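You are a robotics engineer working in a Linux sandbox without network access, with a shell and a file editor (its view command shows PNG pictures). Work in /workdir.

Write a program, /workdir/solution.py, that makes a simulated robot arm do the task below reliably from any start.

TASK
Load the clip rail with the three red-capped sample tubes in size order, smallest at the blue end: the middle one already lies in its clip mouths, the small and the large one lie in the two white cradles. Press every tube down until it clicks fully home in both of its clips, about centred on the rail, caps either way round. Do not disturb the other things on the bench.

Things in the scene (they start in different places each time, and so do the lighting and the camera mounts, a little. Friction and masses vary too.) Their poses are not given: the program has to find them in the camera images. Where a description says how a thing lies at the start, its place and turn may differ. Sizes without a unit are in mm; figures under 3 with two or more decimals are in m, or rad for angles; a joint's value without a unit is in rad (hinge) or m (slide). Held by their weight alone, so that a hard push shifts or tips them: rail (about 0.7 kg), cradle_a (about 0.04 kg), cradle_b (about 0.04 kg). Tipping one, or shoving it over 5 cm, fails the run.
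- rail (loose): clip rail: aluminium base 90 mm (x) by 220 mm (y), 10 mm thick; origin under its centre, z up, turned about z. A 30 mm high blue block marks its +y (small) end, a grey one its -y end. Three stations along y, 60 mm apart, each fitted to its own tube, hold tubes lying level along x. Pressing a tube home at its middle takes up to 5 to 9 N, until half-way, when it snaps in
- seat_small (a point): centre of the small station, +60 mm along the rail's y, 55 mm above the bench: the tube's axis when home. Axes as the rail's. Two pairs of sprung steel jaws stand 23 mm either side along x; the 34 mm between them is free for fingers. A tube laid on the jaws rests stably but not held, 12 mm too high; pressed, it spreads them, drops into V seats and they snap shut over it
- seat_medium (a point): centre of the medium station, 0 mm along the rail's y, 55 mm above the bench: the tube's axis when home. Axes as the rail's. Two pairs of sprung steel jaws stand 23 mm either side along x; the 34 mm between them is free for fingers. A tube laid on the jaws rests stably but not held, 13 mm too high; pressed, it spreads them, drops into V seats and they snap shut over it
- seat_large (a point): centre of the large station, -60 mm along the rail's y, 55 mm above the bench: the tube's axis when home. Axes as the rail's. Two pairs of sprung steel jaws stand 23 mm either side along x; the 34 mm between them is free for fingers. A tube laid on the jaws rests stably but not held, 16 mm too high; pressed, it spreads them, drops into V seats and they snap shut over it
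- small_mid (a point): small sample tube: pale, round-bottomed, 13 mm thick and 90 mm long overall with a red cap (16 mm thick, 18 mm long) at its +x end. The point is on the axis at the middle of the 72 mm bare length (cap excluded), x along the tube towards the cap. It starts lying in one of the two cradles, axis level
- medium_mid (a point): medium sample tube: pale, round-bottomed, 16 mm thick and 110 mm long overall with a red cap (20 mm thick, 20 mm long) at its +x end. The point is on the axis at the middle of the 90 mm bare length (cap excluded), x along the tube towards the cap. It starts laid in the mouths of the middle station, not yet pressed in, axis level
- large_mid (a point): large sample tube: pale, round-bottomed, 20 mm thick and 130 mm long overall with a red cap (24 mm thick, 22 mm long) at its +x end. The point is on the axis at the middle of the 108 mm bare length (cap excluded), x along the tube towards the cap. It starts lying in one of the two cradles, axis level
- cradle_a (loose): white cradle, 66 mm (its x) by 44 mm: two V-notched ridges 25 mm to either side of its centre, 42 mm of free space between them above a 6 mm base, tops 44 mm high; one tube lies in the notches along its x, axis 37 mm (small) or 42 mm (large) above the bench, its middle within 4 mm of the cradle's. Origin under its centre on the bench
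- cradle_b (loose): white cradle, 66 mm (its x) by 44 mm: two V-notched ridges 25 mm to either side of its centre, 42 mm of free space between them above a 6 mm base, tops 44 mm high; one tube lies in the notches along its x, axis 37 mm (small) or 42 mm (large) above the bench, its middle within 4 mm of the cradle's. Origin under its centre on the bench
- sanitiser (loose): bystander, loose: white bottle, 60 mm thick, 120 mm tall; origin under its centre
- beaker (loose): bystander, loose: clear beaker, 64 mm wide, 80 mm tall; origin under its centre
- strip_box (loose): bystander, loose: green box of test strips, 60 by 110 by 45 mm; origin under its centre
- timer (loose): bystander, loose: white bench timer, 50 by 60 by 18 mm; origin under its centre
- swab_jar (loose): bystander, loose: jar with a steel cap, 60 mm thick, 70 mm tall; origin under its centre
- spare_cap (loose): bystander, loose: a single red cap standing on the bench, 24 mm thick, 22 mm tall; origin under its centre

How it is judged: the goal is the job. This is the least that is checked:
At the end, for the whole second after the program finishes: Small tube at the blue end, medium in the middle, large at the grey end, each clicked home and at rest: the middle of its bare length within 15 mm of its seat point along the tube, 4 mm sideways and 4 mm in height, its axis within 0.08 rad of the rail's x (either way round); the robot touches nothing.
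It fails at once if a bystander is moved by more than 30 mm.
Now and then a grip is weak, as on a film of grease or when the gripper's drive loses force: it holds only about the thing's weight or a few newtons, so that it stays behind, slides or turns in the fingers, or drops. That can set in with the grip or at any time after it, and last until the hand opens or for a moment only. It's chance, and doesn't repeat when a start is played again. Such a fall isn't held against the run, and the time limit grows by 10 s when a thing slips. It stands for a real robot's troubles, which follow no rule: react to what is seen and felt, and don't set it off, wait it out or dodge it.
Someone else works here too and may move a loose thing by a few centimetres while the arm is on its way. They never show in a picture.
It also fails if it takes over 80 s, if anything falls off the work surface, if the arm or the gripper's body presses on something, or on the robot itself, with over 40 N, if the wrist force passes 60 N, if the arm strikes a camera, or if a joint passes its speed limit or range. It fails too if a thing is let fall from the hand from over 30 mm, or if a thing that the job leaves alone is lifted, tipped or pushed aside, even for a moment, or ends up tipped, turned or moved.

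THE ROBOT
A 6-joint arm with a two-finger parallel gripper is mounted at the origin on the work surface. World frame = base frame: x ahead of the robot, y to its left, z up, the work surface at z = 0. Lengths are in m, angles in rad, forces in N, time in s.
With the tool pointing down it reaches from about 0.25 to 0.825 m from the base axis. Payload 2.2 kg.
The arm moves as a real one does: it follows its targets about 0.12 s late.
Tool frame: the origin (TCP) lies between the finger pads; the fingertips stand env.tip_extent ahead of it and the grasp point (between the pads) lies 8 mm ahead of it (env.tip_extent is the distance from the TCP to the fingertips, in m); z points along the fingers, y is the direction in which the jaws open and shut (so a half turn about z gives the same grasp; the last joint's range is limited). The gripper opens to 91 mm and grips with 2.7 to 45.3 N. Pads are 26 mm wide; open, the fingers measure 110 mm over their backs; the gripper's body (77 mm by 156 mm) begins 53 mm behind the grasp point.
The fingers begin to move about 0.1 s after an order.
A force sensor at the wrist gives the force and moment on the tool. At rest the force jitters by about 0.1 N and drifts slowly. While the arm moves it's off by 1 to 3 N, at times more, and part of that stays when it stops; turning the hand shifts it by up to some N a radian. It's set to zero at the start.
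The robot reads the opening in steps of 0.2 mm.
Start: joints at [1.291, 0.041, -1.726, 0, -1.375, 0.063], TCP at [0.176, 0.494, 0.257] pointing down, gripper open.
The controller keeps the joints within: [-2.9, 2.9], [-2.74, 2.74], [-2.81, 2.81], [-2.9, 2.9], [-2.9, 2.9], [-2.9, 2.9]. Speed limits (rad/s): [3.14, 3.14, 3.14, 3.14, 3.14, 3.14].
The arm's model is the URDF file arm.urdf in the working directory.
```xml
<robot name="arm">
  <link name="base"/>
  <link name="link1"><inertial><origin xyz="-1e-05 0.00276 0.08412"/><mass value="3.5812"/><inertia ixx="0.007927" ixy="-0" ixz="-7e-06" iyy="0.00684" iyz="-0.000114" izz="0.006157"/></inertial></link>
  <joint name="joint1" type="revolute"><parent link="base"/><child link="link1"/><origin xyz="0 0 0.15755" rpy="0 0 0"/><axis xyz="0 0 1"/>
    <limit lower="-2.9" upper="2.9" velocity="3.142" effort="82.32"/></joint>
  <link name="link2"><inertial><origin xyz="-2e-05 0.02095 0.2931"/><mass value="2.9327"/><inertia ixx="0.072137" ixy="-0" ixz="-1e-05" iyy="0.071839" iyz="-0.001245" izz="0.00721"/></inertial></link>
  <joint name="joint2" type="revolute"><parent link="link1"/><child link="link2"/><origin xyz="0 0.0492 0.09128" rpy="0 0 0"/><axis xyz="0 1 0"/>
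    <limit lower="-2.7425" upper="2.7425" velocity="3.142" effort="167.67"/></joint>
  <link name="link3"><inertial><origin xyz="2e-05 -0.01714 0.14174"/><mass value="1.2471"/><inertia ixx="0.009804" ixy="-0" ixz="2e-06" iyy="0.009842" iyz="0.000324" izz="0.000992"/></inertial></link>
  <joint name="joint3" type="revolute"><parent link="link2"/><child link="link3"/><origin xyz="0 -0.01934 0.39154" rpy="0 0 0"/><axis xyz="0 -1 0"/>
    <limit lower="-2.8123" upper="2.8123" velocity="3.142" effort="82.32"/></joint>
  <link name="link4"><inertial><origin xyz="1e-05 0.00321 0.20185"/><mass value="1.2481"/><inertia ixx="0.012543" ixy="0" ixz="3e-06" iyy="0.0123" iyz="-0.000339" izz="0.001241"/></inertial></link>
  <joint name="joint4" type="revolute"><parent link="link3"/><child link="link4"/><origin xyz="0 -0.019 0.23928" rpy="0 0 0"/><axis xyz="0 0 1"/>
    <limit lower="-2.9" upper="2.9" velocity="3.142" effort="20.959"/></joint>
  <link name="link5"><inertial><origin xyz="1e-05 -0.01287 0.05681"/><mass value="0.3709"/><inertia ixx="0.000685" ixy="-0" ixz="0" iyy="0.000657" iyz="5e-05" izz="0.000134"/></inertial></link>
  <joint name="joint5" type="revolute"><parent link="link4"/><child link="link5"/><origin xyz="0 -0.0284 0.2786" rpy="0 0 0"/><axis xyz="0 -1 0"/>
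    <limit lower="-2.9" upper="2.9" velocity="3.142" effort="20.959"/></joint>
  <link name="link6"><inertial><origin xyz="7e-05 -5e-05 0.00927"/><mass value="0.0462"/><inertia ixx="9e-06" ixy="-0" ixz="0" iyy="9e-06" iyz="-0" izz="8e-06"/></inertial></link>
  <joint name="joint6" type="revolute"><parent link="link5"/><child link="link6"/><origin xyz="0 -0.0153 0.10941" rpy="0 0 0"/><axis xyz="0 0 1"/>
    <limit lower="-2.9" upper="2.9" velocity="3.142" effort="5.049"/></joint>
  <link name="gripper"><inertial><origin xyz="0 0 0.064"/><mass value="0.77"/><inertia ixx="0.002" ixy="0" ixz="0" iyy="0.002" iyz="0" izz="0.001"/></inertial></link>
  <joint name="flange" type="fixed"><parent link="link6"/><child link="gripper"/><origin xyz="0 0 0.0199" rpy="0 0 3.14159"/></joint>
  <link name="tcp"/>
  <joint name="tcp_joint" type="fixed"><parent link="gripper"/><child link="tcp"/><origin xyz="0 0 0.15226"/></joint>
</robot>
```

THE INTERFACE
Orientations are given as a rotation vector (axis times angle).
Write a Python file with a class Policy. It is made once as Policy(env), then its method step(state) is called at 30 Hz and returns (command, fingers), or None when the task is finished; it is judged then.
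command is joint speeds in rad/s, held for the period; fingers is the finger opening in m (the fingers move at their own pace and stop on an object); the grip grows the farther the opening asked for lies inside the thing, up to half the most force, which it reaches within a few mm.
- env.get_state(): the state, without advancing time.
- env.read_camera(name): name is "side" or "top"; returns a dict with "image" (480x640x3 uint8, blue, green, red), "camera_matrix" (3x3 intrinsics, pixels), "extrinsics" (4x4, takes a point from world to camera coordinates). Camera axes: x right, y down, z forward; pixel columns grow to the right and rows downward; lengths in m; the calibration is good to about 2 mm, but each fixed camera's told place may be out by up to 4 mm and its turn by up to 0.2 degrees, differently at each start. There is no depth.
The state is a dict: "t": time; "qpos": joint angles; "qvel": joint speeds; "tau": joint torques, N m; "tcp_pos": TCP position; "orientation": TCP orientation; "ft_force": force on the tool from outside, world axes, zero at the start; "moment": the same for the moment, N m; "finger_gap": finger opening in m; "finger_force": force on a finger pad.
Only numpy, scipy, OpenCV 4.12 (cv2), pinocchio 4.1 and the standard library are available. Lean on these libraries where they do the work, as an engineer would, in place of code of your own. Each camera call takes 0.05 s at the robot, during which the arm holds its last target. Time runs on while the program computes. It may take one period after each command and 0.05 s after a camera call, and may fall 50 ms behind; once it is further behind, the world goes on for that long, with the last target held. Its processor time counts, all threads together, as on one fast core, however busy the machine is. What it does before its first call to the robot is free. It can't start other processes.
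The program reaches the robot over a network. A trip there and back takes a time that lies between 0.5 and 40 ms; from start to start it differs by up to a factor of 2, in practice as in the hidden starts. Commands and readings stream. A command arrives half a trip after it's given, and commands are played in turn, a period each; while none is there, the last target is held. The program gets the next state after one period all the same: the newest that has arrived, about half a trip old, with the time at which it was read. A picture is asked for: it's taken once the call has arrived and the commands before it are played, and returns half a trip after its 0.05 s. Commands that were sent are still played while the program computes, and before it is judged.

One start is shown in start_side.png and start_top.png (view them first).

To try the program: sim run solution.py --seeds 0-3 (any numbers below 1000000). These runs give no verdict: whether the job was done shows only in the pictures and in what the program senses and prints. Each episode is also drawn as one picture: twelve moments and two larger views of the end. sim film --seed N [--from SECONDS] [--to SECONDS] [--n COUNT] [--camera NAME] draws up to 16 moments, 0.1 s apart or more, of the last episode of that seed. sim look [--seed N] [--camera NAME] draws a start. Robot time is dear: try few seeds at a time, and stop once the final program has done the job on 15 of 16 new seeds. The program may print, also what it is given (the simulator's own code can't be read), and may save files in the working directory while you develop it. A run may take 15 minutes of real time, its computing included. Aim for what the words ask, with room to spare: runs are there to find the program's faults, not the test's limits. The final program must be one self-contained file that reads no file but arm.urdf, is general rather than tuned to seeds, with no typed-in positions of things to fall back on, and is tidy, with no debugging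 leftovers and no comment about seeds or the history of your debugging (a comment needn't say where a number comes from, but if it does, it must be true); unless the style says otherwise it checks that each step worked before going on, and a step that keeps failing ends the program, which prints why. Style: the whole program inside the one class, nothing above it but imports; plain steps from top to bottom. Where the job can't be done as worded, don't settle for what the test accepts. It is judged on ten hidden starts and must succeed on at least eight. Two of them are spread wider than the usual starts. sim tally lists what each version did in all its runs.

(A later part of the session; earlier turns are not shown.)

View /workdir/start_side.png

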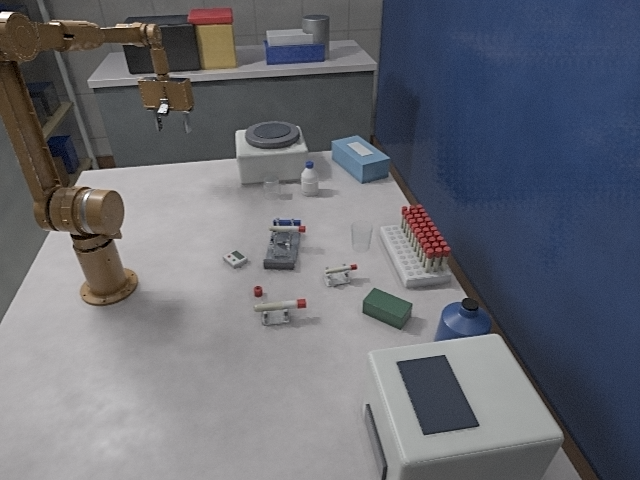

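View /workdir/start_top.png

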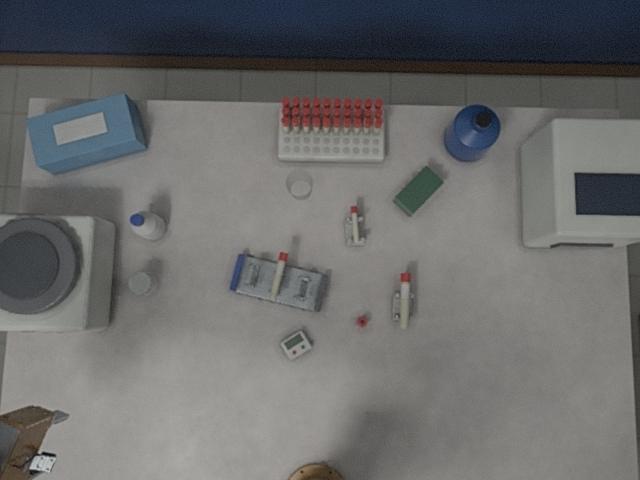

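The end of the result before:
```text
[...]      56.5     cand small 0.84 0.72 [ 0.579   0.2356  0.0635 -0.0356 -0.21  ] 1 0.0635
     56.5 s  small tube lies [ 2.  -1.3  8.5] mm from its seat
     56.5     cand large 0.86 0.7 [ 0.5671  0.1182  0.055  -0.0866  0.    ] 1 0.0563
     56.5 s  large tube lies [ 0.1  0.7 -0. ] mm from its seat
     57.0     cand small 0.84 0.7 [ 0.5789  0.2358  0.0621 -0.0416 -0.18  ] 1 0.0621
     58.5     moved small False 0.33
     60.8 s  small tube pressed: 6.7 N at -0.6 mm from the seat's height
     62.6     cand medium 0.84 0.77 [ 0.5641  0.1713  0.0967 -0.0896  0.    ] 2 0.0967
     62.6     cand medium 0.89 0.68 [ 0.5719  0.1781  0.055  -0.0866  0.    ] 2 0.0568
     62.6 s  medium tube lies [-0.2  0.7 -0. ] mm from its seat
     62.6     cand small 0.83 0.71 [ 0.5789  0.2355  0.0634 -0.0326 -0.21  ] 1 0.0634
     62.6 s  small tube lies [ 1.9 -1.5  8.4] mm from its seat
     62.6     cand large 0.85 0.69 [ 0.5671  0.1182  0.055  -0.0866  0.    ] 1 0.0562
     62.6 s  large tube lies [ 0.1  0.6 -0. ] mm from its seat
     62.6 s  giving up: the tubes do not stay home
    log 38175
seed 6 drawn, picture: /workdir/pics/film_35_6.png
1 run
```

```bash
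cd /workdir; ls -la data/r_38175.pkl data/r_30617.pkl; du -sh data; python3 -c "
from lib import *
load('r_38175')" 2>&1 | tail -1; python3 -c "
import cv2
a=cv2.imread('pics/film_35_6.png');h=a.shape[0];cv2.imwrite('pics/z.png',cv2.hconcat([cv2.resize(a[h-290:h-150,x:x+150],None,fx=5,fy=5,interpolation=cv2.INTER_CUBIC) for x in (150,810)]))"
```

View /workdir/pics/z.png

```text
-rw-r--r-- 1 agent agent 48139309 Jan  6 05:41 data/r_30617.pkl
-rw-r--r-- 1 agent agent 67108864 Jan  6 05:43 data/r_38175.pkl
669M	data
_pickle.UnpicklingError: pickle data was truncated
```

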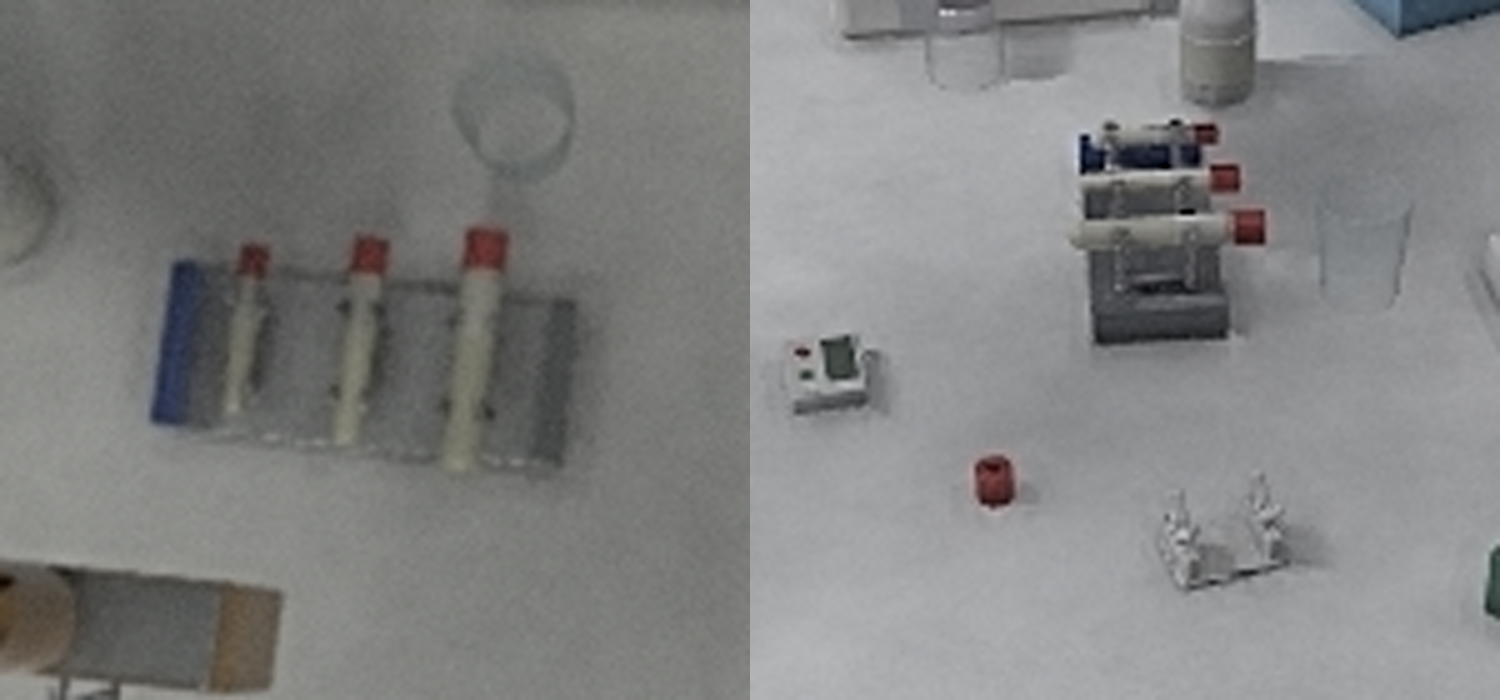

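```bash
cd /workdir; rm -f data/r_*; python3 - <<'E'
s=open('work.py').read()
def rep(a,b):
    global s
    assert a in s,a
    s=s.replace(a,b)
a=s.index('    def cap_moved');b=s.index('    def tube_in_hand')
s=s[:a]+'''    def moved(self, *names):
        """Whether the side camera misses all of these tubes' caps at their known places. If they were
        missed there before and have been found there again, they are only hidden from that camera."""
        caps = [self.red_centre("side", name, self.tube[name]) for name in sorted(names)]
        print("DBG moved", names, [round(float(self.nearest_spot("side", cap)[1]), 2) for cap in caps])
        if not caps or any(self.nearest_spot("side", cap)[1] < 1.7 for cap in caps):
            return False
        before, self.missed_cap = self.missed_cap, caps[0]
        return before is None or np.linalg.norm(caps[0] - before) > 0.003

'''+s[b:]
rep("self.home and all(self.cap_moved(other, if_hidden=True) for other in self.home)","self.moved(*self.home)")
rep("self.cap_moved(name)","self.moved(name)")
rep('''        self.home = set() ''','''        self.missed_cap = None   # where a cap was last looked for in vain
        self.unsettled = set()   # names of the tubes that may not lie level
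        self.home = set() ''')
rep("def fit_tube(self, name, spot, cap, yaw, stereo):","def fit_tube(self, name, spot, cap, yaw, may_slope):")
rep("            if stereo:","            if may_slope:")
rep("stereo=bool(caps))","bool(caps) and name in self.unsettled)")
rep("        self.cap_in_hand = (self.cap_of","        self.unsettled.add(name)\n        self.cap_in_hand = (self.cap_of")
rep("                self.home.add(name)\n","                self.home.add(name)\n                self.unsettled.discard(name)\n")
open('work.py','w').write(s)
m=open('mk.py').read()
m=m.replace("s.shots,s.camera)","s.shots[::2][-60:],s.camera)")
open('mk.py','w').write(m)
E
cat > t_turn.py <<'E'
    # grips the large tube with a leaning hand, so that it is held askew
    used=False
    def reach(s,name):
        yield from super().reach(name)
        if name=='large' and not s.used:
            s.used=True;s.fake=True
    def pick(s,name):
        yield from super().pick(name)
        if getattr(s,'fake',0):
            s.fake=False;s.opening=.01995
            for i in range(40):
                yield from s.wait(.1);s.look(('side',),1);s.shots.pop()
                m,t,c=s.tube_in_hand(name)
                if abs(t)>.55 or m[2]<-.005:break
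                if i%5==4 and abs(t)<.05: s.opening+=.000006
            s.opening=.012;yield from s.wait(.3)
E
cat > t_roll.py <<'E'
    # puts a tube on the bench against the rail
    used=False
    def lay(s,name):
        k=int(abs(s.shots[0][1]['extrinsics'][0,3])*1e6)%2
        if name==('small','large')[k] and not s.used:
            s.used=True;z=s.TUBES[name]
            p=s.aligned(np.r_[s.place(s.rail,[-.01,-.112-z['cap_r'],0.013]),s.rail[3:]]);p[2]=.046
            yield from s.move(s.above(p),.3);yield from s.move(p,.1);yield from s.wait(.3);yield from s.fingers(2*z['r']+.004)
            raise s.Retry('TEST put against rail')
        yield from super().lay(name)
E
python3 mk.py t_turn.py; sim run dev.py --seeds 9 | grep -v -E ' cal |caps' | sed -n '1,2p;16,$p'; python3 mk.py t_roll.py; sim run dev.py --seeds 6,7 | grep -v -E ' cal | rail \['
```

```text
seed 9: ran (44.79 s, 0.08 s of it while the program computed)
  peaks (forces smoothed over 0.04 s; joint_speed as a share of its limit): {'wrist_N': 9.02, 'joint_speed': 0.7}
     19.2     inhand -inf [-0.  0.  3.] 0.0 1 22.6
     19.2     moved ('medium',) [0.4]
     21.2     lay True [ 0.7  0.4 -0.5] [-1.   0.6  2.6] 22.7
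     24.1 s  small tube pressed: 8.4 N at -0.9 mm from the seat's height
     25.1     cand large 0.91 0.64 [ 0.4542 -0.2543  0.042  -0.6996  0.    ] 1 0.0474
     27.1     moved ('large',) [2.03]
     27.1 s  large tube: it has moved
     28.3     rail [0.6055 0.1567 0.     0.2007 0.    ] -0.002 0.0156 0.0824
     28.3     cand large 0.91 0.64 [ 0.4543 -0.254   0.042  -0.6996  0.    ] 1 0.0475
     29.7     moved ('large',) [1.94]
     32.1     grip 0.0194 22.6 [-0.5 -0.5  0.2]
     33.1     inhand 0.014 [-3.  -0.  -4.4] 0.14 1 22.6
     33.3     inhand -inf [ 0. -0.  3.] 0.0 1 1.2
     33.5     inhand -inf [ 0. -0.  3.] 0.0 1 0.7
     33.6     inhand 0.015 [-3.2 -0.  -6.6] 0.16 1 0.7
     34.2     rail [0.6055 0.1566 0.     0.2001 0.    ] -0.002 0.0156 0.0827
     36.2     inhand -inf [ 0. -0.  3.] 0.0 1 22.6
     36.2     moved ('medium', 'small') [0.81, 13.2]
     38.1     lay True [ 0.7  0.4 -0. ] [-1.   0.1  3.2] 22.6
     41.3 s  large tube pressed: 7.8 N at -0.6 mm from the seat's height
     43.2     rail [0.6053 0.1566 0.     0.199  0.    ] -0.004 0.0157 0.0829
     43.2     cand medium 0.88 0.69 [0.6083 0.1573 0.055  0.2164 0.    ] 1 0.0571
     43.2 s  medium tube lies [ 3.1  0.1 -0. ] mm from its seat
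     43.2     cand small 0.78 0.55 [0.5923 0.2159 0.055  0.2034 0.    ] 1 0.058
     43.2 s  small tube lies [-1.   0.7 -0. ] mm from its seat
     43.2     cand large 0.89 0.6 [0.6134 0.098  0.055  0.2104 0.    ] 1 0.0582
     43.2 s  large tube lies [-3.6  1.  -0. ] mm from its seat
     43.2 s  done: all three tubes are home
    log 15081
seed 9 drawn, picture: /workdir/pics/film_36_9.png
1 run
seed 6: ran (64.13 s, 0.09 s of it while the program computed)
  peaks (forces smoothed over 0.04 s; joint_speed as a share of its limit): {'wrist_N': 20.58, 'joint_speed': 0.7}
  printed:
      4.0     cand medium 0.87 0.71 [ 0.5709  0.1783  0.068  -0.0866  0.    ] 1 0.069
      4.0     cand small 0.82 0.61 [ 0.5743 -0.1357  0.037   0.1674  0.    ] 1 0.039
      4.0     cand large 0.84 0.74 [ 0.4873 -0.3369  0.042   0.5854  0.    ] 1 0.0475
      6.2     cand medium 0.88 0.72 [ 0.5709  0.178   0.068  -0.0836  0.    ] 1 0.0691
      7.7     moved ('medium',) [0.19]
     10.1 s  medium tube pressed: 7.2 N at -0.8 mm from the seat's height
     11.0     cand small 0.82 0.62 [ 0.5743 -0.1358  0.037   0.1674  0.    ] 1 0.0392
     12.8     moved ('small',) [0.68]
     15.3     grip 0.0125 22.6 [ 0.1 -0.2  0.1]
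     18.6     inhand caps [[-0.4, 0.0, -1.1]]
     18.6     inhand -inf [-0. -0.  3.] 0.0 1 22.6
     18.6     moved ('medium',) [0.47]
     20.5     lay True [0.9 0.8 0. ] [-0.2  1.9  2.5] 22.6
     23.4 s  small tube pressed: 8.3 N at -0.7 mm from the seat's height
     24.4     cand large 0.85 0.73 [ 0.4873 -0.3369  0.042   0.5854  0.    ] 1 0.0475
     26.7     moved ('large',) [1.53]
     29.1     grip 0.0194 22.6 [-0.1 -0.2 -0.1]
     33.8 s  large tube: TEST put against rail
     36.6     cand large 0.86 0.73 [ 0.5558  0.0537  0.011  -0.0686  0.    ] 1 0.0141
     41.2     roll -0.2 [-4.9  0.3 19.5]
     42.1     rolled [-3.5 -0.3 15.7]
     43.3     roll -0.4 [-4.5  0.4 15. ]
     44.6     rolled [0.4 0.  1.6]
     44.8 s  large tube: it lay against the rail
     47.4     cand large 0.86 0.69 [ 0.5577  0.0308  0.011  -0.1086  0.    ] 1 0.0144
     48.7     moved ('large',) [0.89]
     51.9     grip 0.0194 22.6 [ 0.2 -0.2  0.1]
     55.8     inhand caps [[-0.1, -0.0, 1.1], [-28.4, 0.0, -29.5], [-15.9, -0.0, -63.7]]
     55.8     inhand -inf [-0. -0. -1.] 0.0 1 22.6
     55.8     moved ('small', 'medium') [1.1, 0.54]
     57.6     lay True [1.1 0.4 1. ] [0.2 1.4 2.1] 22.6
     60.7 s  large tube pressed: 9.3 N at -0.5 mm from the seat's height
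     62.5     cand medium 0.89 0.68 [ 0.5721  0.1781  0.055  -0.0866  0.    ] 1 0.0569
     62.5 s  medium tube lies [-0.1  0.8 -0. ] mm from its seat
     62.5     cand small 0.86 0.66 [ 0.5792  0.2376  0.055  -0.0836  0.    ] 1 0.0541
     62.5 s  small tube lies [ 1.9  0.6 -0. ] mm from its seat
     62.5     cand large 0.85 0.7 [ 0.5672  0.1182  0.055  -0.0866  0.    ] 1 0.0562
     62.5 s  large tube lies [ 0.1  0.7 -0. ] mm from its seat
     62.5 s  done: all three tubes are home
    log 38175
seed 7: ran (69.39 s, 0.09 s of it while the program computed)
  peaks (forces smoothed over 0.04 s; joint_speed as a share of its limit): {'wrist_N': 23.68, 'joint_speed': 0.69}
  printed:
      4.1     cand medium 0.93 0.75 [ 0.5358  0.1457  0.068  -0.1776  0.    ] 1 0.0701
      4.1     cand small 0.86 0.75 [ 0.6044 -0.2655  0.037   0.0644  0.    ] 1 0.0393
      4.1     cand large 0.93 0.67 [ 0.4268 -0.0224  0.042  -0.1996  0.    ] 1 0.0433
      6.4     cand medium 0.92 0.75 [ 0.5357  0.1457  0.068  -0.1776  0.    ] 1 0.0701
      7.9     moved ('medium',) [0.56]
     10.4 s  medium tube pressed: 9.4 N at -0.8 mm from the seat's height
     11.4     cand small 0.86 0.76 [ 0.6044 -0.2654  0.037   0.0614  0.    ] 1 0.0394
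     13.2     moved ('small',) [0.82]
     15.7     grip 0.0125 22.6 [-0.1 -0.3 -0.1]
     20.2 s  small tube: TEST put against rail
     22.9     cand small 0.85 0.72 [ 0.5058  0.029   0.007  -0.1776  0.    ] 1 0.0103
     26.4     roll 28.2 [-0.4  0.3  0.2]
     26.4 s  small tube: it lay against the rail
     28.9     cand small 0.85 0.75 [ 0.5058  0.0288  0.007  -0.1716  0.    ] 1 0.0104
     33.4     roll -0.1 [-3.3  0.3 22.6]
     34.2     rolled [-2.4  0.2 15.9]
     35.3     roll -0.1 [-3.2  0.3 17.2]
     36.2     rolled [ 0.1 -0.2  1.7]
     36.5 s  small tube: it lay against the rail
     39.1     cand small 0.84 0.68 [ 0.5074  0.0165  0.007  -0.2026  0.    ] 1 0.0098
     40.6     moved ('small',) [0.81]
     43.7     grip 0.0125 22.6 [-0.3 -0.2 -0.1]
     47.5     inhand caps [[-1.3, 0.0, 1.1]]
     47.5     inhand -inf [ 0.  0. -5.] 0.0 1 22.6
     47.5     moved ('medium',) [0.75]
     49.4     lay True [ 0.7  0.4 -0.4] [-0.5 -0.6  3.7] 22.6
     52.2 s  small tube pressed: 6.9 N at -1.0 mm from the seat's height
     53.3     cand large 0.93 0.67 [ 0.4269 -0.0224  0.042  -0.1996  0.    ] 1 0.043
     54.9     moved ('large',) [0.51]
     57.3     grip 0.0194 22.6 [-0.  -0.3 -0.1]
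     60.8     inhand caps [[-2.1, -0.0, 1.4], [-20.0, -0.0, -33.0], [-15.0, 0.0, -68.7]]
     60.8     inhand -inf [ 0. -0.  3.] 0.0 1 22.6
     60.8     moved ('small', 'medium') [0.77, 1.04]
     62.8     lay True [ 0.9  0.1 -0.2] [-0.5  0.1  3. ] 22.6
     65.9 s  large tube pressed: 9.8 N at -0.7 mm from the seat's height
     67.8     cand medium 0.91 0.74 [ 0.5353  0.1456  0.055  -0.1776  0.    ] 2 0.0564
     67.8     cand medium 0.86 0.83 [ 0.5426  0.1516  0.009  -0.1746  0.    ] 2 0.0089
     67.8 s  medium tube lies [-4.5 -0.3 -0. ] mm from its seat
     67.8     cand small 0.85 0.59 [ 0.5488  0.204   0.055  -0.1656  0.    ] 1 0.0558
     67.8 s  small tube lies [-2.3 -0.3 -0. ] mm from its seat
     67.8     cand large 0.94 0.71 [ 0.5253  0.0865  0.055  -0.1776  0.    ] 1 0.0565
     67.8 s  large tube lies [-3.1 -0.2 -0. ] mm from its seat
     67.8 s  done: all three tubes are home
    log 16134
seed 6 drawn, picture: /workdir/pics/film_38_6.png
seed 7 drawn, picture: /workdir/pics/film_38_7.png
2 run
```

```bash
cd /workdir; python3 - <<'E'
s=open('work.py').read()
def rep(a,b):
    global s
    assert a in s,a
    s=s.replace(a,b)
rep('''0.03)), speed=0.15, max_force=6)
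''','''0.022)), speed=0.15, max_force=10)
            yield from self.settle()
''')
rep("self.lifted(self.pose, -0.001), speed=0.02)","self.lifted(self.pose, -0.0005), speed=0.02)")
rep("[1] < 1.7 for cap","[1] < 2.3 for cap")
rep("if not any(np.linalg.norm(cap - self.cap_in_hand) < 0.0035 for cap in caps):","if not any(np.all(abs(cap - self.cap_in_hand) < (0.005, 1, 0.0035)) for cap in caps):")
rep("- 0.3 * abs(miss)","- 0.7 * abs(miss)")
a=s.index('        if ((yield from self.move(self.lifted(grasp, clear_z');b=s.index('    def roll_clear')
s=s[:a]+'''        blocked = yield from self.move(self.lifted(grasp, clear_z - grasp[2]), speed=0.25, max_force=10)
        if not blocked:
            yield from self.wait(0.1)
            blocked = yield from self.move(grasp, speed=0.045 if in_cradle else 0.035, max_force=4)
        if blocked and self.pose[2] - self.tip > tube[2] - 0.002:
            if tube[2] < 0.018 and not on_rail:
                yield from self.raise_hand()
                yield from self.roll_clear(name)
            raise self.Retry("the fingers met something on the way down")

'''+s[b:]
rep('''            yield from self.move(self.lifted(target, 0.018), speed=0.22)
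''','''            yield from self.move(self.lifted(target, 0.018), speed=0.22)
            yield from self.wait(0.1)
''')
open('work.py','w').write(s)
E
cat > t_turn.py <<'E'
    # loosens the grip on the large tube until it has turned
    used=False
    def pick(s,name):
        yield from super().pick(name)
        if name=='large' and not s.used:
            s.used=True
            yield from s.move([.38,-.2,.16,0,0],.3)
            s.opening=.01995;s.t=[]
            for i in range(60):
                yield from s.wait(.034);s.look(('side',),1);s.shots.pop()
                m,t,c=s.tube_in_hand(name)
                if abs(t)>.55 or not s.holding(name):break
                if i%2 and abs(t)<.12: s.opening+=.000002
            s.opening=.012;yield from s.wait(.3)
E
python3 mk.py t_turn.py; sim run dev.py --seeds 9,15 | grep -v -E ' cal |caps| rail \[|cand (small|medium)' | awk '!/inhand/ || NR%3==0 || $NF>5'
```

```text
seed 9: ran (59.22 s, 0.09 s of it while the program computed)
  peaks (forces smoothed over 0.04 s; joint_speed as a share of its limit): {'wrist_N': 8.8, 'joint_speed': 0.7}
  printed:
      4.1     cand large 0.91 0.64 [ 0.4543 -0.254   0.042  -0.6996  0.    ] 1 0.0474
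      7.9     moved ('medium',) [0.8]
     10.3 s  medium tube pressed: 8.1 N at -0.8 mm from the seat's height
     12.9     moved ('small',) [0.82]
     15.5     grip 0.0125 22.6 [-0.1 -0.3 -0.1]
     19.3     inhand -inf [-0.  0.  3.] 0.0 1 22.7
     19.3     moved ('medium',) [0.4]
     21.6     lay True [ 0.9  0.6 -2.4] [-1.2 -0.5  3.8] 22.7
     24.5 s  small tube pressed: 7.4 N at -0.9 mm from the seat's height
     25.4     cand large 0.91 0.63 [ 0.4543 -0.2542  0.042  -0.7026  0.    ] 1 0.0474
     27.4     moved ('large',) [2.02]
     29.9     grip 0.0194 22.6 [-0.5 -0.5  0. ]
     31.6     inhand 0.039 [-1.9  0.   3.9] 0.05 1 22.6
     31.7     inhand -inf [ 0. -0.  3.] 0.0 1 22.6
     31.9     inhand -inf [ 0. -0.  3.] 0.0 1 1.8
     32.2     inhand -inf [ 0. -0.  3.] 0.0 1 1.1
     32.5     inhand -inf [ 0. -0.  3.] 0.0 1 1.0
     32.8     inhand 0.043 [-1.   0.   4.1] -0.07 1 0.4
     33.2     inhand 0.043 [-1.1  0.   3.1] -0.06 1 0.4
     33.5     inhand 0.042 [-1.1  0.   3.1] -0.06 1 0.3
     33.9     inhand 0.041 [-1.3 -0.   1.1] -0.04 1 0.3
     34.2     inhand 0.035 [ 0.1 -0.  -3.8] -0.64 1 0.3
     37.0     inhand 0.032 [-0.4 -0.  -6. ] -0.91 1 22.6
     40.4     setdown [0.4  0.16 0.02 0.   0.55] [-1.6 -0.4  5. ] 22.6
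     41.3 s  large tube: it shifted in the fingers and was set down for a new grip
     43.2     cand large 0.85 0.52 [0.3994 0.1594 0.011  0.0254 0.    ] 1 0.0153
     44.5     moved ('large',) [0.97]
     47.8     grip 0.0194 22.6 [-0.3 -0.2 -0.1]
     50.7     inhand -inf [-0.  0. -1.] 0.0 1 22.6
     50.7     moved ('medium', 'small') [0.82, 13.2]
     52.6     lay True [0.8 0.1 0.4] [-1.   1.6  1.9] 22.6
     55.7 s  large tube pressed: 7.8 N at -0.7 mm from the seat's height
     57.6 s  medium tube lies [ 2.9  0.2 -0. ] mm from its seat
     57.6 s  small tube lies [-1.   0.4 -0. ] mm from its seat
     57.6     cand large 0.89 0.59 [0.6146 0.0983 0.055  0.2074 0.    ] 1 0.0586
     57.6 s  large tube lies [-2.5  1.1 -0. ] mm from its seat
     57.6 s  done: all three tubes are home
    log 15081
seed 15: ran (57.85 s, 0.09 s of it while the program computed)
  peaks (forces smoothed over 0.04 s; joint_speed as a share of its limit): {'wrist_N': 11.35, 'joint_speed': 0.7}
  printed:
      4.0     cand large 0.94 0.73 [ 0.4312 -0.2418  0.042  -0.0996  0.    ] 1 0.0431
      7.3     moved ('medium',) [0.26]
      9.7 s  medium tube pressed: 9.4 N at -0.8 mm from the seat's height
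     12.3     moved ('small',) [0.1]
     14.9     grip 0.0125 22.6 [ 0.1 -0.2  0.1]
     19.0     inhand -inf [-0.  0.  3.] 0.0 1 22.6
     19.0     moved ('medium',) [0.5]
     21.1     lay True [ 1.   0.4 -0.5] [-0.2 -0.2  4. ] 22.6
     24.0 s  small tube pressed: 7.9 N at -0.9 mm from the seat's height
     25.1     cand large 0.93 0.73 [ 0.4312 -0.2415  0.042  -0.1026  0.    ] 1 0.043
     27.1     moved ('large',) [0.37]
     29.5     grip 0.0194 22.6 [ 0.  -0.2  0.3]
     31.1     inhand -inf [0. 0. 3.] 0.0 1 22.6
     31.2     inhand -inf [0. 0. 3.] 0.0 1 22.6
     31.6     inhand 0.06 [ 0.4  0.  -0.1] -0.18 1 0.5
     34.3     inhand 0.028 [ 1.  -0.  -5.8] -0.65 1 22.6
     38.0     setdown [ 0.36 -0.36  0.02  0.    0.55] [-0.3 -0.2  4.9] 22.7
     38.9 s  large tube: it shifted in the fingers and was set down for a new grip
     41.0     cand large 0.94 0.72 [ 0.3597 -0.3593  0.011  -0.0176  0.    ] 1 0.0141
     42.4     moved ('large',) [1.19]
     45.6     grip 0.0196 22.6 [ 0.1 -0.1 -0. ]
     49.4     inhand 0.05 [ 0.8 -0.  -4. ] -0.04 1 22.6
     49.4     moved ('small', 'medium') [0.65, 6.35]
     51.4     lay True [ 1.1  0.3 -1.1] [0.3 1.7 1.5] 22.6
     54.5 s  large tube pressed: 10.8 N at -0.7 mm from the seat's height
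     56.2 s  medium tube lies [ 4.6  0.3 -0. ] mm from its seat
     56.2 s  small tube lies [-0.9 -0.1 -0. ] mm from its seat
     56.2     cand large 0.94 0.71 [ 0.4653  0.084   0.055  -0.3236  0.    ] 1 0.0556
     56.2 s  large tube lies [-2.5  0.3 -0. ] mm from its seat
     56.2 s  done: all three tubes are home
    log 3357
seed 9 drawn, picture: /workdir/pics/film_40_9.png
seed 15 drawn, picture: /workdir/pics/film_40_15.png
2 run
```

```bash
cd /workdir; rm -f data/r_*; sed -i 's/self.opening = 2 \* size\["r"\] - 0.001  /self.opening = 2 * size["r"] - 0.0004 /; s/speed=0.05, max_force=12/speed=0.05, max_force=18/' work.py; python3 mk.py; sim run dev.py --seeds 100-109 > out1.txt; grep -E '^seed.*: |peaks| s  |lay |inhand [0-9]|setdown|roll|Trace|log' out1.txt | grep -v -E 'pressed' | cut -c1-130 | sed 's/peaks.*: {/{/'
```

```text
seed 100: ran (41.31 s, 0.09 s of it while the program computed)
  {'wrist_N': 8.22, 'joint_speed': 0.7}
     20.8     lay True [1.  0.8 0.2] [0.3 1.9 2.4] 22.7
     34.8     lay True [1.1 0.8 0.6] [0.5 1.7 1.9] 22.7
     39.7 s  medium tube lies [11.1  0.2 -0. ] mm from its seat
     39.7 s  small tube lies [ 6.3 -0.1 -0. ] mm from its seat
     39.7 s  large tube lies [ 5.   0.5 -0. ] mm from its seat
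     39.7 s  done: all three tubes are home
    log 46607
seed 101: ran (41.39 s, 0.07 s of it while the program computed)
  {'wrist_N': 9.0, 'joint_speed': 0.7}
     22.0     lay True [ 0.8  0.9 -1.7] [-0.3  1.5  2.9] 22.6
     34.8     lay True [1.  0.3 1.1] [-0.3  1.9  2.5] 22.5
     39.8 s  medium tube lies [-0.4  0.4 -0. ] mm from its seat
     39.8 s  small tube lies [-1.4  0.5 -0. ] mm from its seat
     39.8 s  large tube lies [-3.4  0.9 -0. ] mm from its seat
     39.8 s  done: all three tubes are home
    log 44420
seed 102: ran (40.76 s, 0.08 s of it while the program computed)
  {'wrist_N': 11.11, 'joint_speed': 0.69}
     21.0     lay True [ 0.8  0.8 -0.2] [-0.  2.  2.] 22.6
     34.2     lay True [ 0.9  0.6 -0.1] [-0.3  0.2  3.6] 22.6
     39.1 s  medium tube lies [-5.9  0.1 -0. ] mm from its seat
     39.1 s  small tube lies [-1.4  0.  -0. ] mm from its seat
     39.1 s  large tube lies [-3.3  0.1 -0. ] mm from its seat
     39.1 s  done: all three tubes are home
    log 37016
seed 103: ran (41.58 s, 0.08 s of it while the program computed)
  {'wrist_N': 8.85, 'joint_speed': 0.69}
     21.2     lay True [ 0.6  0.6 -0.8] [-0.7 -0.5  3.6] 22.7
     35.0     lay True [ 0.8  0.3 -0.3] [-0.6 -0.2  2.9] 22.6
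     40.0 s  medium tube lies [-4.6 -0.2 -0. ] mm from its seat
     40.0 s  small tube lies [-1.6 -0.2 -0. ] mm from its seat
     40.0 s  large tube lies [-3.7  0.2 -0. ] mm from its seat
     40.0 s  done: all three tubes are home
    log 6378
seed 104: ran (42.28 s, 0.09 s of it while the program computed)
  {'wrist_N': 9.35, 'joint_speed': 0.7}
     21.2     lay True [ 0.9  0.8 -0.3] [0.1 1.8 2.2] 22.6
     35.7     lay True [ 1.   0.5 -0.1] [-0.9  0.5  3.5] 22.6
     40.6 s  medium tube lies [-2.9  0.3 -0. ] mm from its seat
     40.6 s  small tube lies [ 1.3 -0.1 -0. ] mm from its seat
     40.6 s  large tube lies [-3.4  0.2 -0. ] mm from its seat
     40.6 s  done: all three tubes are home
    log 26452
seed 105: ran (41.33 s, 0.07 s of it while the program computed)
  {'wrist_N': 8.53, 'joint_speed': 0.69}
     21.3     lay True [ 0.6  0.4 -0.7] [-0.2 -0.6  3.8] 22.7
     34.6     lay True [1.6 0.3 3.3] [-1.3 -0.2  8.3] 22.7
     39.7 s  medium tube lies [ 0.7 -0.  -0. ] mm from its seat
     39.7 s  small tube lies [-1.1 -0.2 -0. ] mm from its seat
     39.7 s  large tube lies [-5.6  0.6 -0. ] mm from its seat
     39.7 s  done: all three tubes are home
    log 7126
seed 106: ran (68.07 s, 0.16 s of it while the program computed)
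  {'wrist_N': 11.52, 'joint_speed': 0.69}
     21.2     lay True [ 0.6  0.4 -0.6] [-0.3 -0.4  3.6] 22.6
     35.0     lay True [ 1.   0.  -0.4] [-0.2  0.1  3.7] 22.7
     40.1 s  medium tube lies [-4.6 -0.2 -0. ] mm from its seat
     40.1 s  small tube not seen
     40.1 s  large tube lies [-2.7  0.3 -0. ] mm from its seat
     44.9 s  small tube: cannot see it
     47.7 s  small tube: cannot see it
     50.5 s  small tube: cannot see it
     58.9 s  medium tube lies [-4.8  0.  -0. ] mm from its seat
     58.9 s  small tube not seen
     58.9 s  large tube lies [-2.8  0.4 -0. ] mm from its seat
     66.3 s  medium tube lies [-4.8 -0.  -0. ] mm from its seat
     66.3 s  small tube not seen
     66.3 s  large tube lies [-2.9  0.3 -0. ] mm from its seat
     66.3 s  giving up: the tubes do not stay home
    log 40596
seed 107: ran (41.7 s, 0.1 s of it while the program computed)
  {'wrist_N': 10.24, 'joint_speed': 0.7}
     21.4     lay True [1.2 0.4 1. ] [-0.8  2.3  4.2] 22.6
     34.9     lay True [1.3 0.3 1.9] [-0.7  1.6  2.5] 22.7
     40.0 s  medium tube lies [ 4.6  0.6 -0. ] mm from its seat
     40.0 s  small tube lies [-0.3  0.2 -0. ] mm from its seat
     40.0 s  large tube lies [-4.6  0.9 -0. ] mm from its seat
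     40.0 s  done: all three tubes are home
    log 28683
seed 108: ran (42.33 s, 0.07 s of it while the program computed)
  {'wrist_N': 9.78, 'joint_speed': 0.7}
     22.2     lay True [ 0.8  0.5 -0.7] [-0.2 -0.1  3.8] 22.6
     35.6     lay True [1.  0.2 0. ] [-0.3  0.9  1.7] 22.6
     40.6 s  medium tube lies [ 0.2 -0.5 -0. ] mm from its seat
     40.6 s  small tube lies [-0.5 -0.5 -0. ] mm from its seat
     40.6 s  large tube lies [-2.6 -0.4 -0. ] mm from its seat
     40.6 s  done: all three tubes are home
    log 12927
seed 109: ran (41.81 s, 0.09 s of it while the program computed)
  {'wrist_N': 10.07, 'joint_speed': 0.69}
     20.7     lay True [1.1 0.5 1. ] [-0.3  1.6  3.5] 22.6
     35.1     lay True [1.1 0.6 0.8] [0.9 1.7 3.9] 22.7
     40.1 s  medium tube lies [-4.8  1.1 -0. ] mm from its seat
     40.1 s  small tube lies [-0.5  0.9 -0. ] mm from its seat
     40.1 s  large tube lies [-2.9  1.  -0. ] mm from its seat
     40.1 s  done: all three tubes are home
    log 11804
seed 100 drawn, picture: /workdir/pics/film_50_100.png
seed 101 drawn, picture: /workdir/pics/film_50_101.png
seed 102 drawn, picture: /workdir/pics/film_50_102.png
seed 103 drawn, picture: /workdir/pics/film_50_103.png
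seed 104 drawn, picture: /workdir/pics/film_50_104.png
seed 105 drawn, picture: /workdir/pics/film_50_105.png
seed 106 drawn, picture: /workdir/pics/film_50_106.png
seed 107 drawn, picture: /workdir/pics/film_50_107.png
seed 108 drawn, picture: /workdir/pics/film_50_108.png
seed 109 drawn, picture: /workdir/pics/film_50_109.png
```

```bash
cd /workdir; sed -n '/^seed 100:/,/log/p;/^seed 106:/,/44.9 s/p' out1.txt | cut -c1-150;  sed -n '/^seed 105:/,/log/p' out1.txt | grep -E 'inhand|rail|lay|pressed'; python3 - <<'E'
from lib import *
import re
T=[]
txt=open('out1.txt').read()
for sd,i in((100,'46607'),(106,'40596'),(105,'7126')):
  p=[float(x) for x in re.search(r'rail \[([^\]]*)',txt[txt.index('seed %d:'%sd):]).group(1).split()][:2]+[.03]
  L,S,C=load('r_'+i);row=[]
  for c,k in(('top',0),('top',-1),('side',-1)):
    im=[s[1]['image'] for s in S if s[0]==c][k].astype('f4');u=C[c]['P']@np.r_[p,1]
    row.append(cv2.resize(cv2.getRectSubPix(im*1.2,(120,90),tuple(u[:2]/u[2])),None,fx=5,fy=5,interpolation=cv2.INTER_CUBIC))
  T.append(np.hstack(row))
cv2.imwrite('pics/z.png',np.vstack(T).clip(0,255).astype('u1'))
E
```

View /workdir/pics/z.png

```text
seed 100: ran (41.31 s, 0.09 s of it while the program computed)
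  peaks (forces smoothed over 0.04 s; joint_speed as a share of its limit): {'wrist_N': 8.22, 'joint_speed': 0.7}
  printed:
      4.0     cal top [-0.2  0.2  0.2  1.6  0.2  0.1  1.1] [ 0.22 -0.25 -0.05  0.16  0.16  0.18  0.21 -0.03 -0.77  0.47 -0.25 -0.61]
      4.0     cal side [-0.5 -0.7 -0.4 -0.4  1.2 -0.1 -0.2] [ 0.14 -0.05  0.02  0.21  0.09 -0.04 -0.01 -0.03 -0.15 -0.02 -0.19  0.01]
      4.0     cand medium 0.91 0.72 [ 0.6384  0.1689  0.068  -0.3026  0.    ] 1 0.0696
      4.0     cand small 0.84 0.73 [ 0.4853 -0.1837  0.037  -0.1026  0.    ] 1 0.0385
      4.0     cand large 0.93 0.69 [ 0.4573 -0.3296  0.042  -0.5026  0.    ] 1 0.0454
      4.0     rail [ 0.6324  0.1709  0.     -0.3191  0.    ] 0.002 0.0162 0.0854
      6.1     rail [ 0.6324  0.1709  0.     -0.3185  0.    ] 0.002 0.0163 0.0854
      6.1     cand medium 0.91 0.69 [ 0.6383  0.169   0.068  -0.3026  0.    ] 1 0.0698
      7.6     moved ('medium',) [0.44]
     10.0 s  medium tube pressed: 7.4 N at -0.6 mm from the seat's height
     10.9     cand small 0.82 0.71 [ 0.4854 -0.1838  0.037  -0.1086  0.    ] 1 0.0386
     12.7     moved ('small',) [0.6]
     15.3     grip 0.0125 22.6 [-0.2  0.1 -0.1]
     16.5     rail [ 0.6324  0.1709  0.     -0.3186  0.    ] 0.002 0.0163 0.0853
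     18.7     inhand caps [[-1.3, 0.0, -1.8]]
     18.7     inhand -inf [0. 0. 3.] 0.0 1 22.6
     18.7     moved ('medium',) [0.58]
     20.8     lay True [1.  0.8 0.2] [0.3 1.9 2.4] 22.7
     23.7 s  small tube pressed: 6.4 N at -0.6 mm from the seat's height
     24.6     cand large 0.92 0.66 [ 0.4572 -0.3293  0.042  -0.5056  0.    ] 1 0.045
     26.8     moved ('large',) [1.16]
     29.3     grip 0.0194 22.7 [-0.1  0.3  0.2]
     30.4     rail [ 0.6324  0.1709  0.     -0.3195  0.    ] 0.002 0.0161 0.0851
     32.8     inhand caps [[-1.5, -0.0, -1.5], [-9.8, -0.0, -33.4], [-0.9, -0.0, -69.6]]
     32.8     inhand -inf [0. 0. 3.] 0.0 1 22.6
     32.8     moved ('small', 'medium') [0.64, 0.56]
     34.8     lay True [1.1 0.8 0.6] [0.5 1.7 1.9] 22.7
     37.9 s  large tube pressed: 7.8 N at -0.4 mm from the seat's height
     39.7     rail [ 0.6269  0.1727  0.     -0.3205  0.    ] 0.018 0.015 0.0805
     39.7     cand medium 0.82 0.76 [ 0.6275  0.1631  0.0992 -0.3236  0.    ] 2 0.0992
     39.7     cand medium 0.88 0.69 [ 0.6375  0.1694  0.055  -0.3236  0.    ] 2 0.0555
     39.7 s  medium tube lies [11.1  0.2 -0. ] mm from its seat
     39.7     cand small 0.74 0.46 [ 0.6518  0.2276  0.055  -0.3266  0.    ] 1 0.0563
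     39.7 s  small tube lies [ 6.3 -0.1 -0. ] mm from its seat
     39.7     cand large 0.92 0.73 [ 0.6129  0.1147  0.055  -0.3176  0.    ] 1 0.0563
     39.7 s  large tube lies [ 5.   0.5 -0. ] mm from its seat
     39.7 s  done: all three tubes are home
    log 46607
seed 106: ran (68.07 s, 0.16 s of it while the program computed)
  peaks (forces smoothed over 0.04 s; joint_speed as a share of its limit): {'wrist_N': 11.52, 'joint_speed': 0.69}
  printed:
      4.1     cal top [-0.1  0.1 -0.2  1.2  0.3  0.9 -0. ] [ 0.31 -0.1  -0.27  0.23 -0.14  0.15  0.16 -0.03 -0.31  0.42 -0.11 -0.12]
      4.1     cal side [-0.7 -0.   0.2 -0.4  1.   0.  -0.2] [ 0.01 -0.13 -0.11 -0.05 -0.07 -0.12 -0.14  0.28  0.37 -0.06  0.09  0.14]
      4.1     cand medium 0.74 0.74 [ 0.6143 -0.2265  0.0393 -0.0926  0.    ] 1 0.0393
      4.1     cand medium 0.8 0.7 [ 0.498   0.1046  0.068  -0.0116  0.    ] 1 0.0693
      4.1     cand small 0.74 0.74 [ 0.6249 -0.228   0.037  -0.0896  0.    ] 1 0.0393
      4.1     cand large 0.85 0.51 [ 0.4913 -0.3172  0.042   0.0284  0.    ] 1 0.0445
      4.1     rail [ 0.5007  0.1045  0.     -0.0225  0.    ] -0.006 0.0152 0.083
      6.5     rail [ 0.5009  0.1045  0.     -0.0225  0.    ] -0.006 0.0151 0.0829
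      6.5     cand medium 0.73 0.75 [ 0.6142 -0.2265  0.0393 -0.0926  0.    ] 1 0.0393
      6.5     cand medium 0.81 0.71 [ 0.4981  0.1044  0.068  -0.0086  0.    ] 1 0.0694
      8.0     moved ('medium',) [0.42]
     10.4 s  medium tube pressed: 10.9 N at -0.8 mm from the seat's height
     11.5     cand small 0.75 0.74 [ 0.6249 -0.2282  0.037  -0.0866  0.    ] 1 0.0393
     13.2     moved ('small',) [0.92]
     15.8     grip 0.0125 22.6 [ 0.1 -0.   0. ]
     16.9     rail [ 0.5011  0.1045  0.     -0.0245  0.    ] -0.008 0.0153 0.0833
     19.1     inhand caps [[-0.1, 0.0, -0.4]]
     19.1     inhand -inf [ 0. -0.  3.] 0.0 1 22.6
     19.1     moved ('medium',) [0.35]
     21.2     lay True [ 0.6  0.4 -0.6] [-0.3 -0.4  3.6] 22.6
     24.1 s  small tube pressed: 8.1 N at -1.0 mm from the seat's height
     25.2     cand large 0.85 0.52 [ 0.4913 -0.3176  0.042   0.0344  0.    ] 1 0.0445
     27.1     moved ('large',) [0.91]
     29.6     grip 0.0194 22.6 [ 0.1 -0.1  0.3]
     30.8     rail [ 0.5014  0.1045  0.     -0.0223  0.    ] -0.004 0.0152 0.0835
     32.9     inhand caps [[0.9, 0.0, 0.5], [-31.7, 0.0, -28.6], [-19.7, 0.0, -65.9]]
     32.9     inhand -inf [ 0. -0.  3.] 0.0 1 22.6
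     32.9     moved ('medium', 'small') [0.5, 0.41]
     35.0     lay True [ 1.   0.  -0.4] [-0.2  0.1  3.7] 22.7
     38.2 s  large tube pressed: 10.6 N at -0.7 mm from the seat's height
     40.1     rail [ 0.5014  0.1045  0.     -0.022   0.    ] -0.002 0.0153 0.0836
     40.1     cand medium 0.75 0.65 [ 0.4968  0.1044  0.055  -0.0116  0.    ] 1 0.0562
     40.1 s  medium tube lies [-4.6 -0.2 -0. ] mm from its seat
     40.1 s  small tube not seen
     40.1     cand large 0.83 0.58 [ 0.4974  0.0449  0.055  -0.0176  0.    ] 1 0.057
     40.1 s  large tube lies [-2.7  0.3 -0. ] mm from its seat
     41.5     rail [ 0.5015  0.1045  0.     -0.0214  0.    ] -0.002 0.0152 0.0835
     42.8     rail [ 0.5013  0.1045  0.     -0.0221  0.    ] -0.002 0.0152 0.0836
     44.9     rail [ 0.5014  0.1045  0.     -0.0209  0.    ] -0.002 0.0151 0.0836
     44.9 s  small tube: cannot see it
      4.1     rail [0.6323 0.1203 0.     0.0019 0.    ] -0.014 0.0149 0.0837
      6.5     rail [0.6324 0.1203 0.     0.0027 0.    ] -0.012 0.0149 0.0836
     10.4 s  medium tube pressed: 7.5 N at -0.8 mm from the seat's height
     17.0     rail [0.6324 0.1203 0.     0.0019 0.    ] -0.014 0.0149 0.0836
     19.2     inhand caps [[0.1, 0.0, -1.1]]
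     19.2     inhand -inf [-0. -0.  3.] 0.0 1 22.6
     21.3     lay True [ 0.6  0.4 -0.7] [-0.2 -0.6  3.8] 22.7
     24.2 s  small tube pressed: 6.3 N at -0.9 mm from the seat's height
     30.7     rail [0.6322 0.1203 0.     0.0034 0.    ] -0.01 0.0149 0.084
     32.7     inhand caps [[1.1, -0.0, -0.7], [-44.0, 0.0, -32.5], [-21.6, 0.0, -68.6]]
     32.7     inhand -inf [-0.  0.  3.] 0.0 1 22.6
     34.6     lay True [1.6 0.3 3.3] [-1.3 -0.2  8.3] 22.7
     37.8 s  large tube pressed: 6.7 N at -0.7 mm from the seat's height
     39.7     rail [0.6325 0.1203 0.     0.0024 0.    ] -0.014 0.0148 0.083
```

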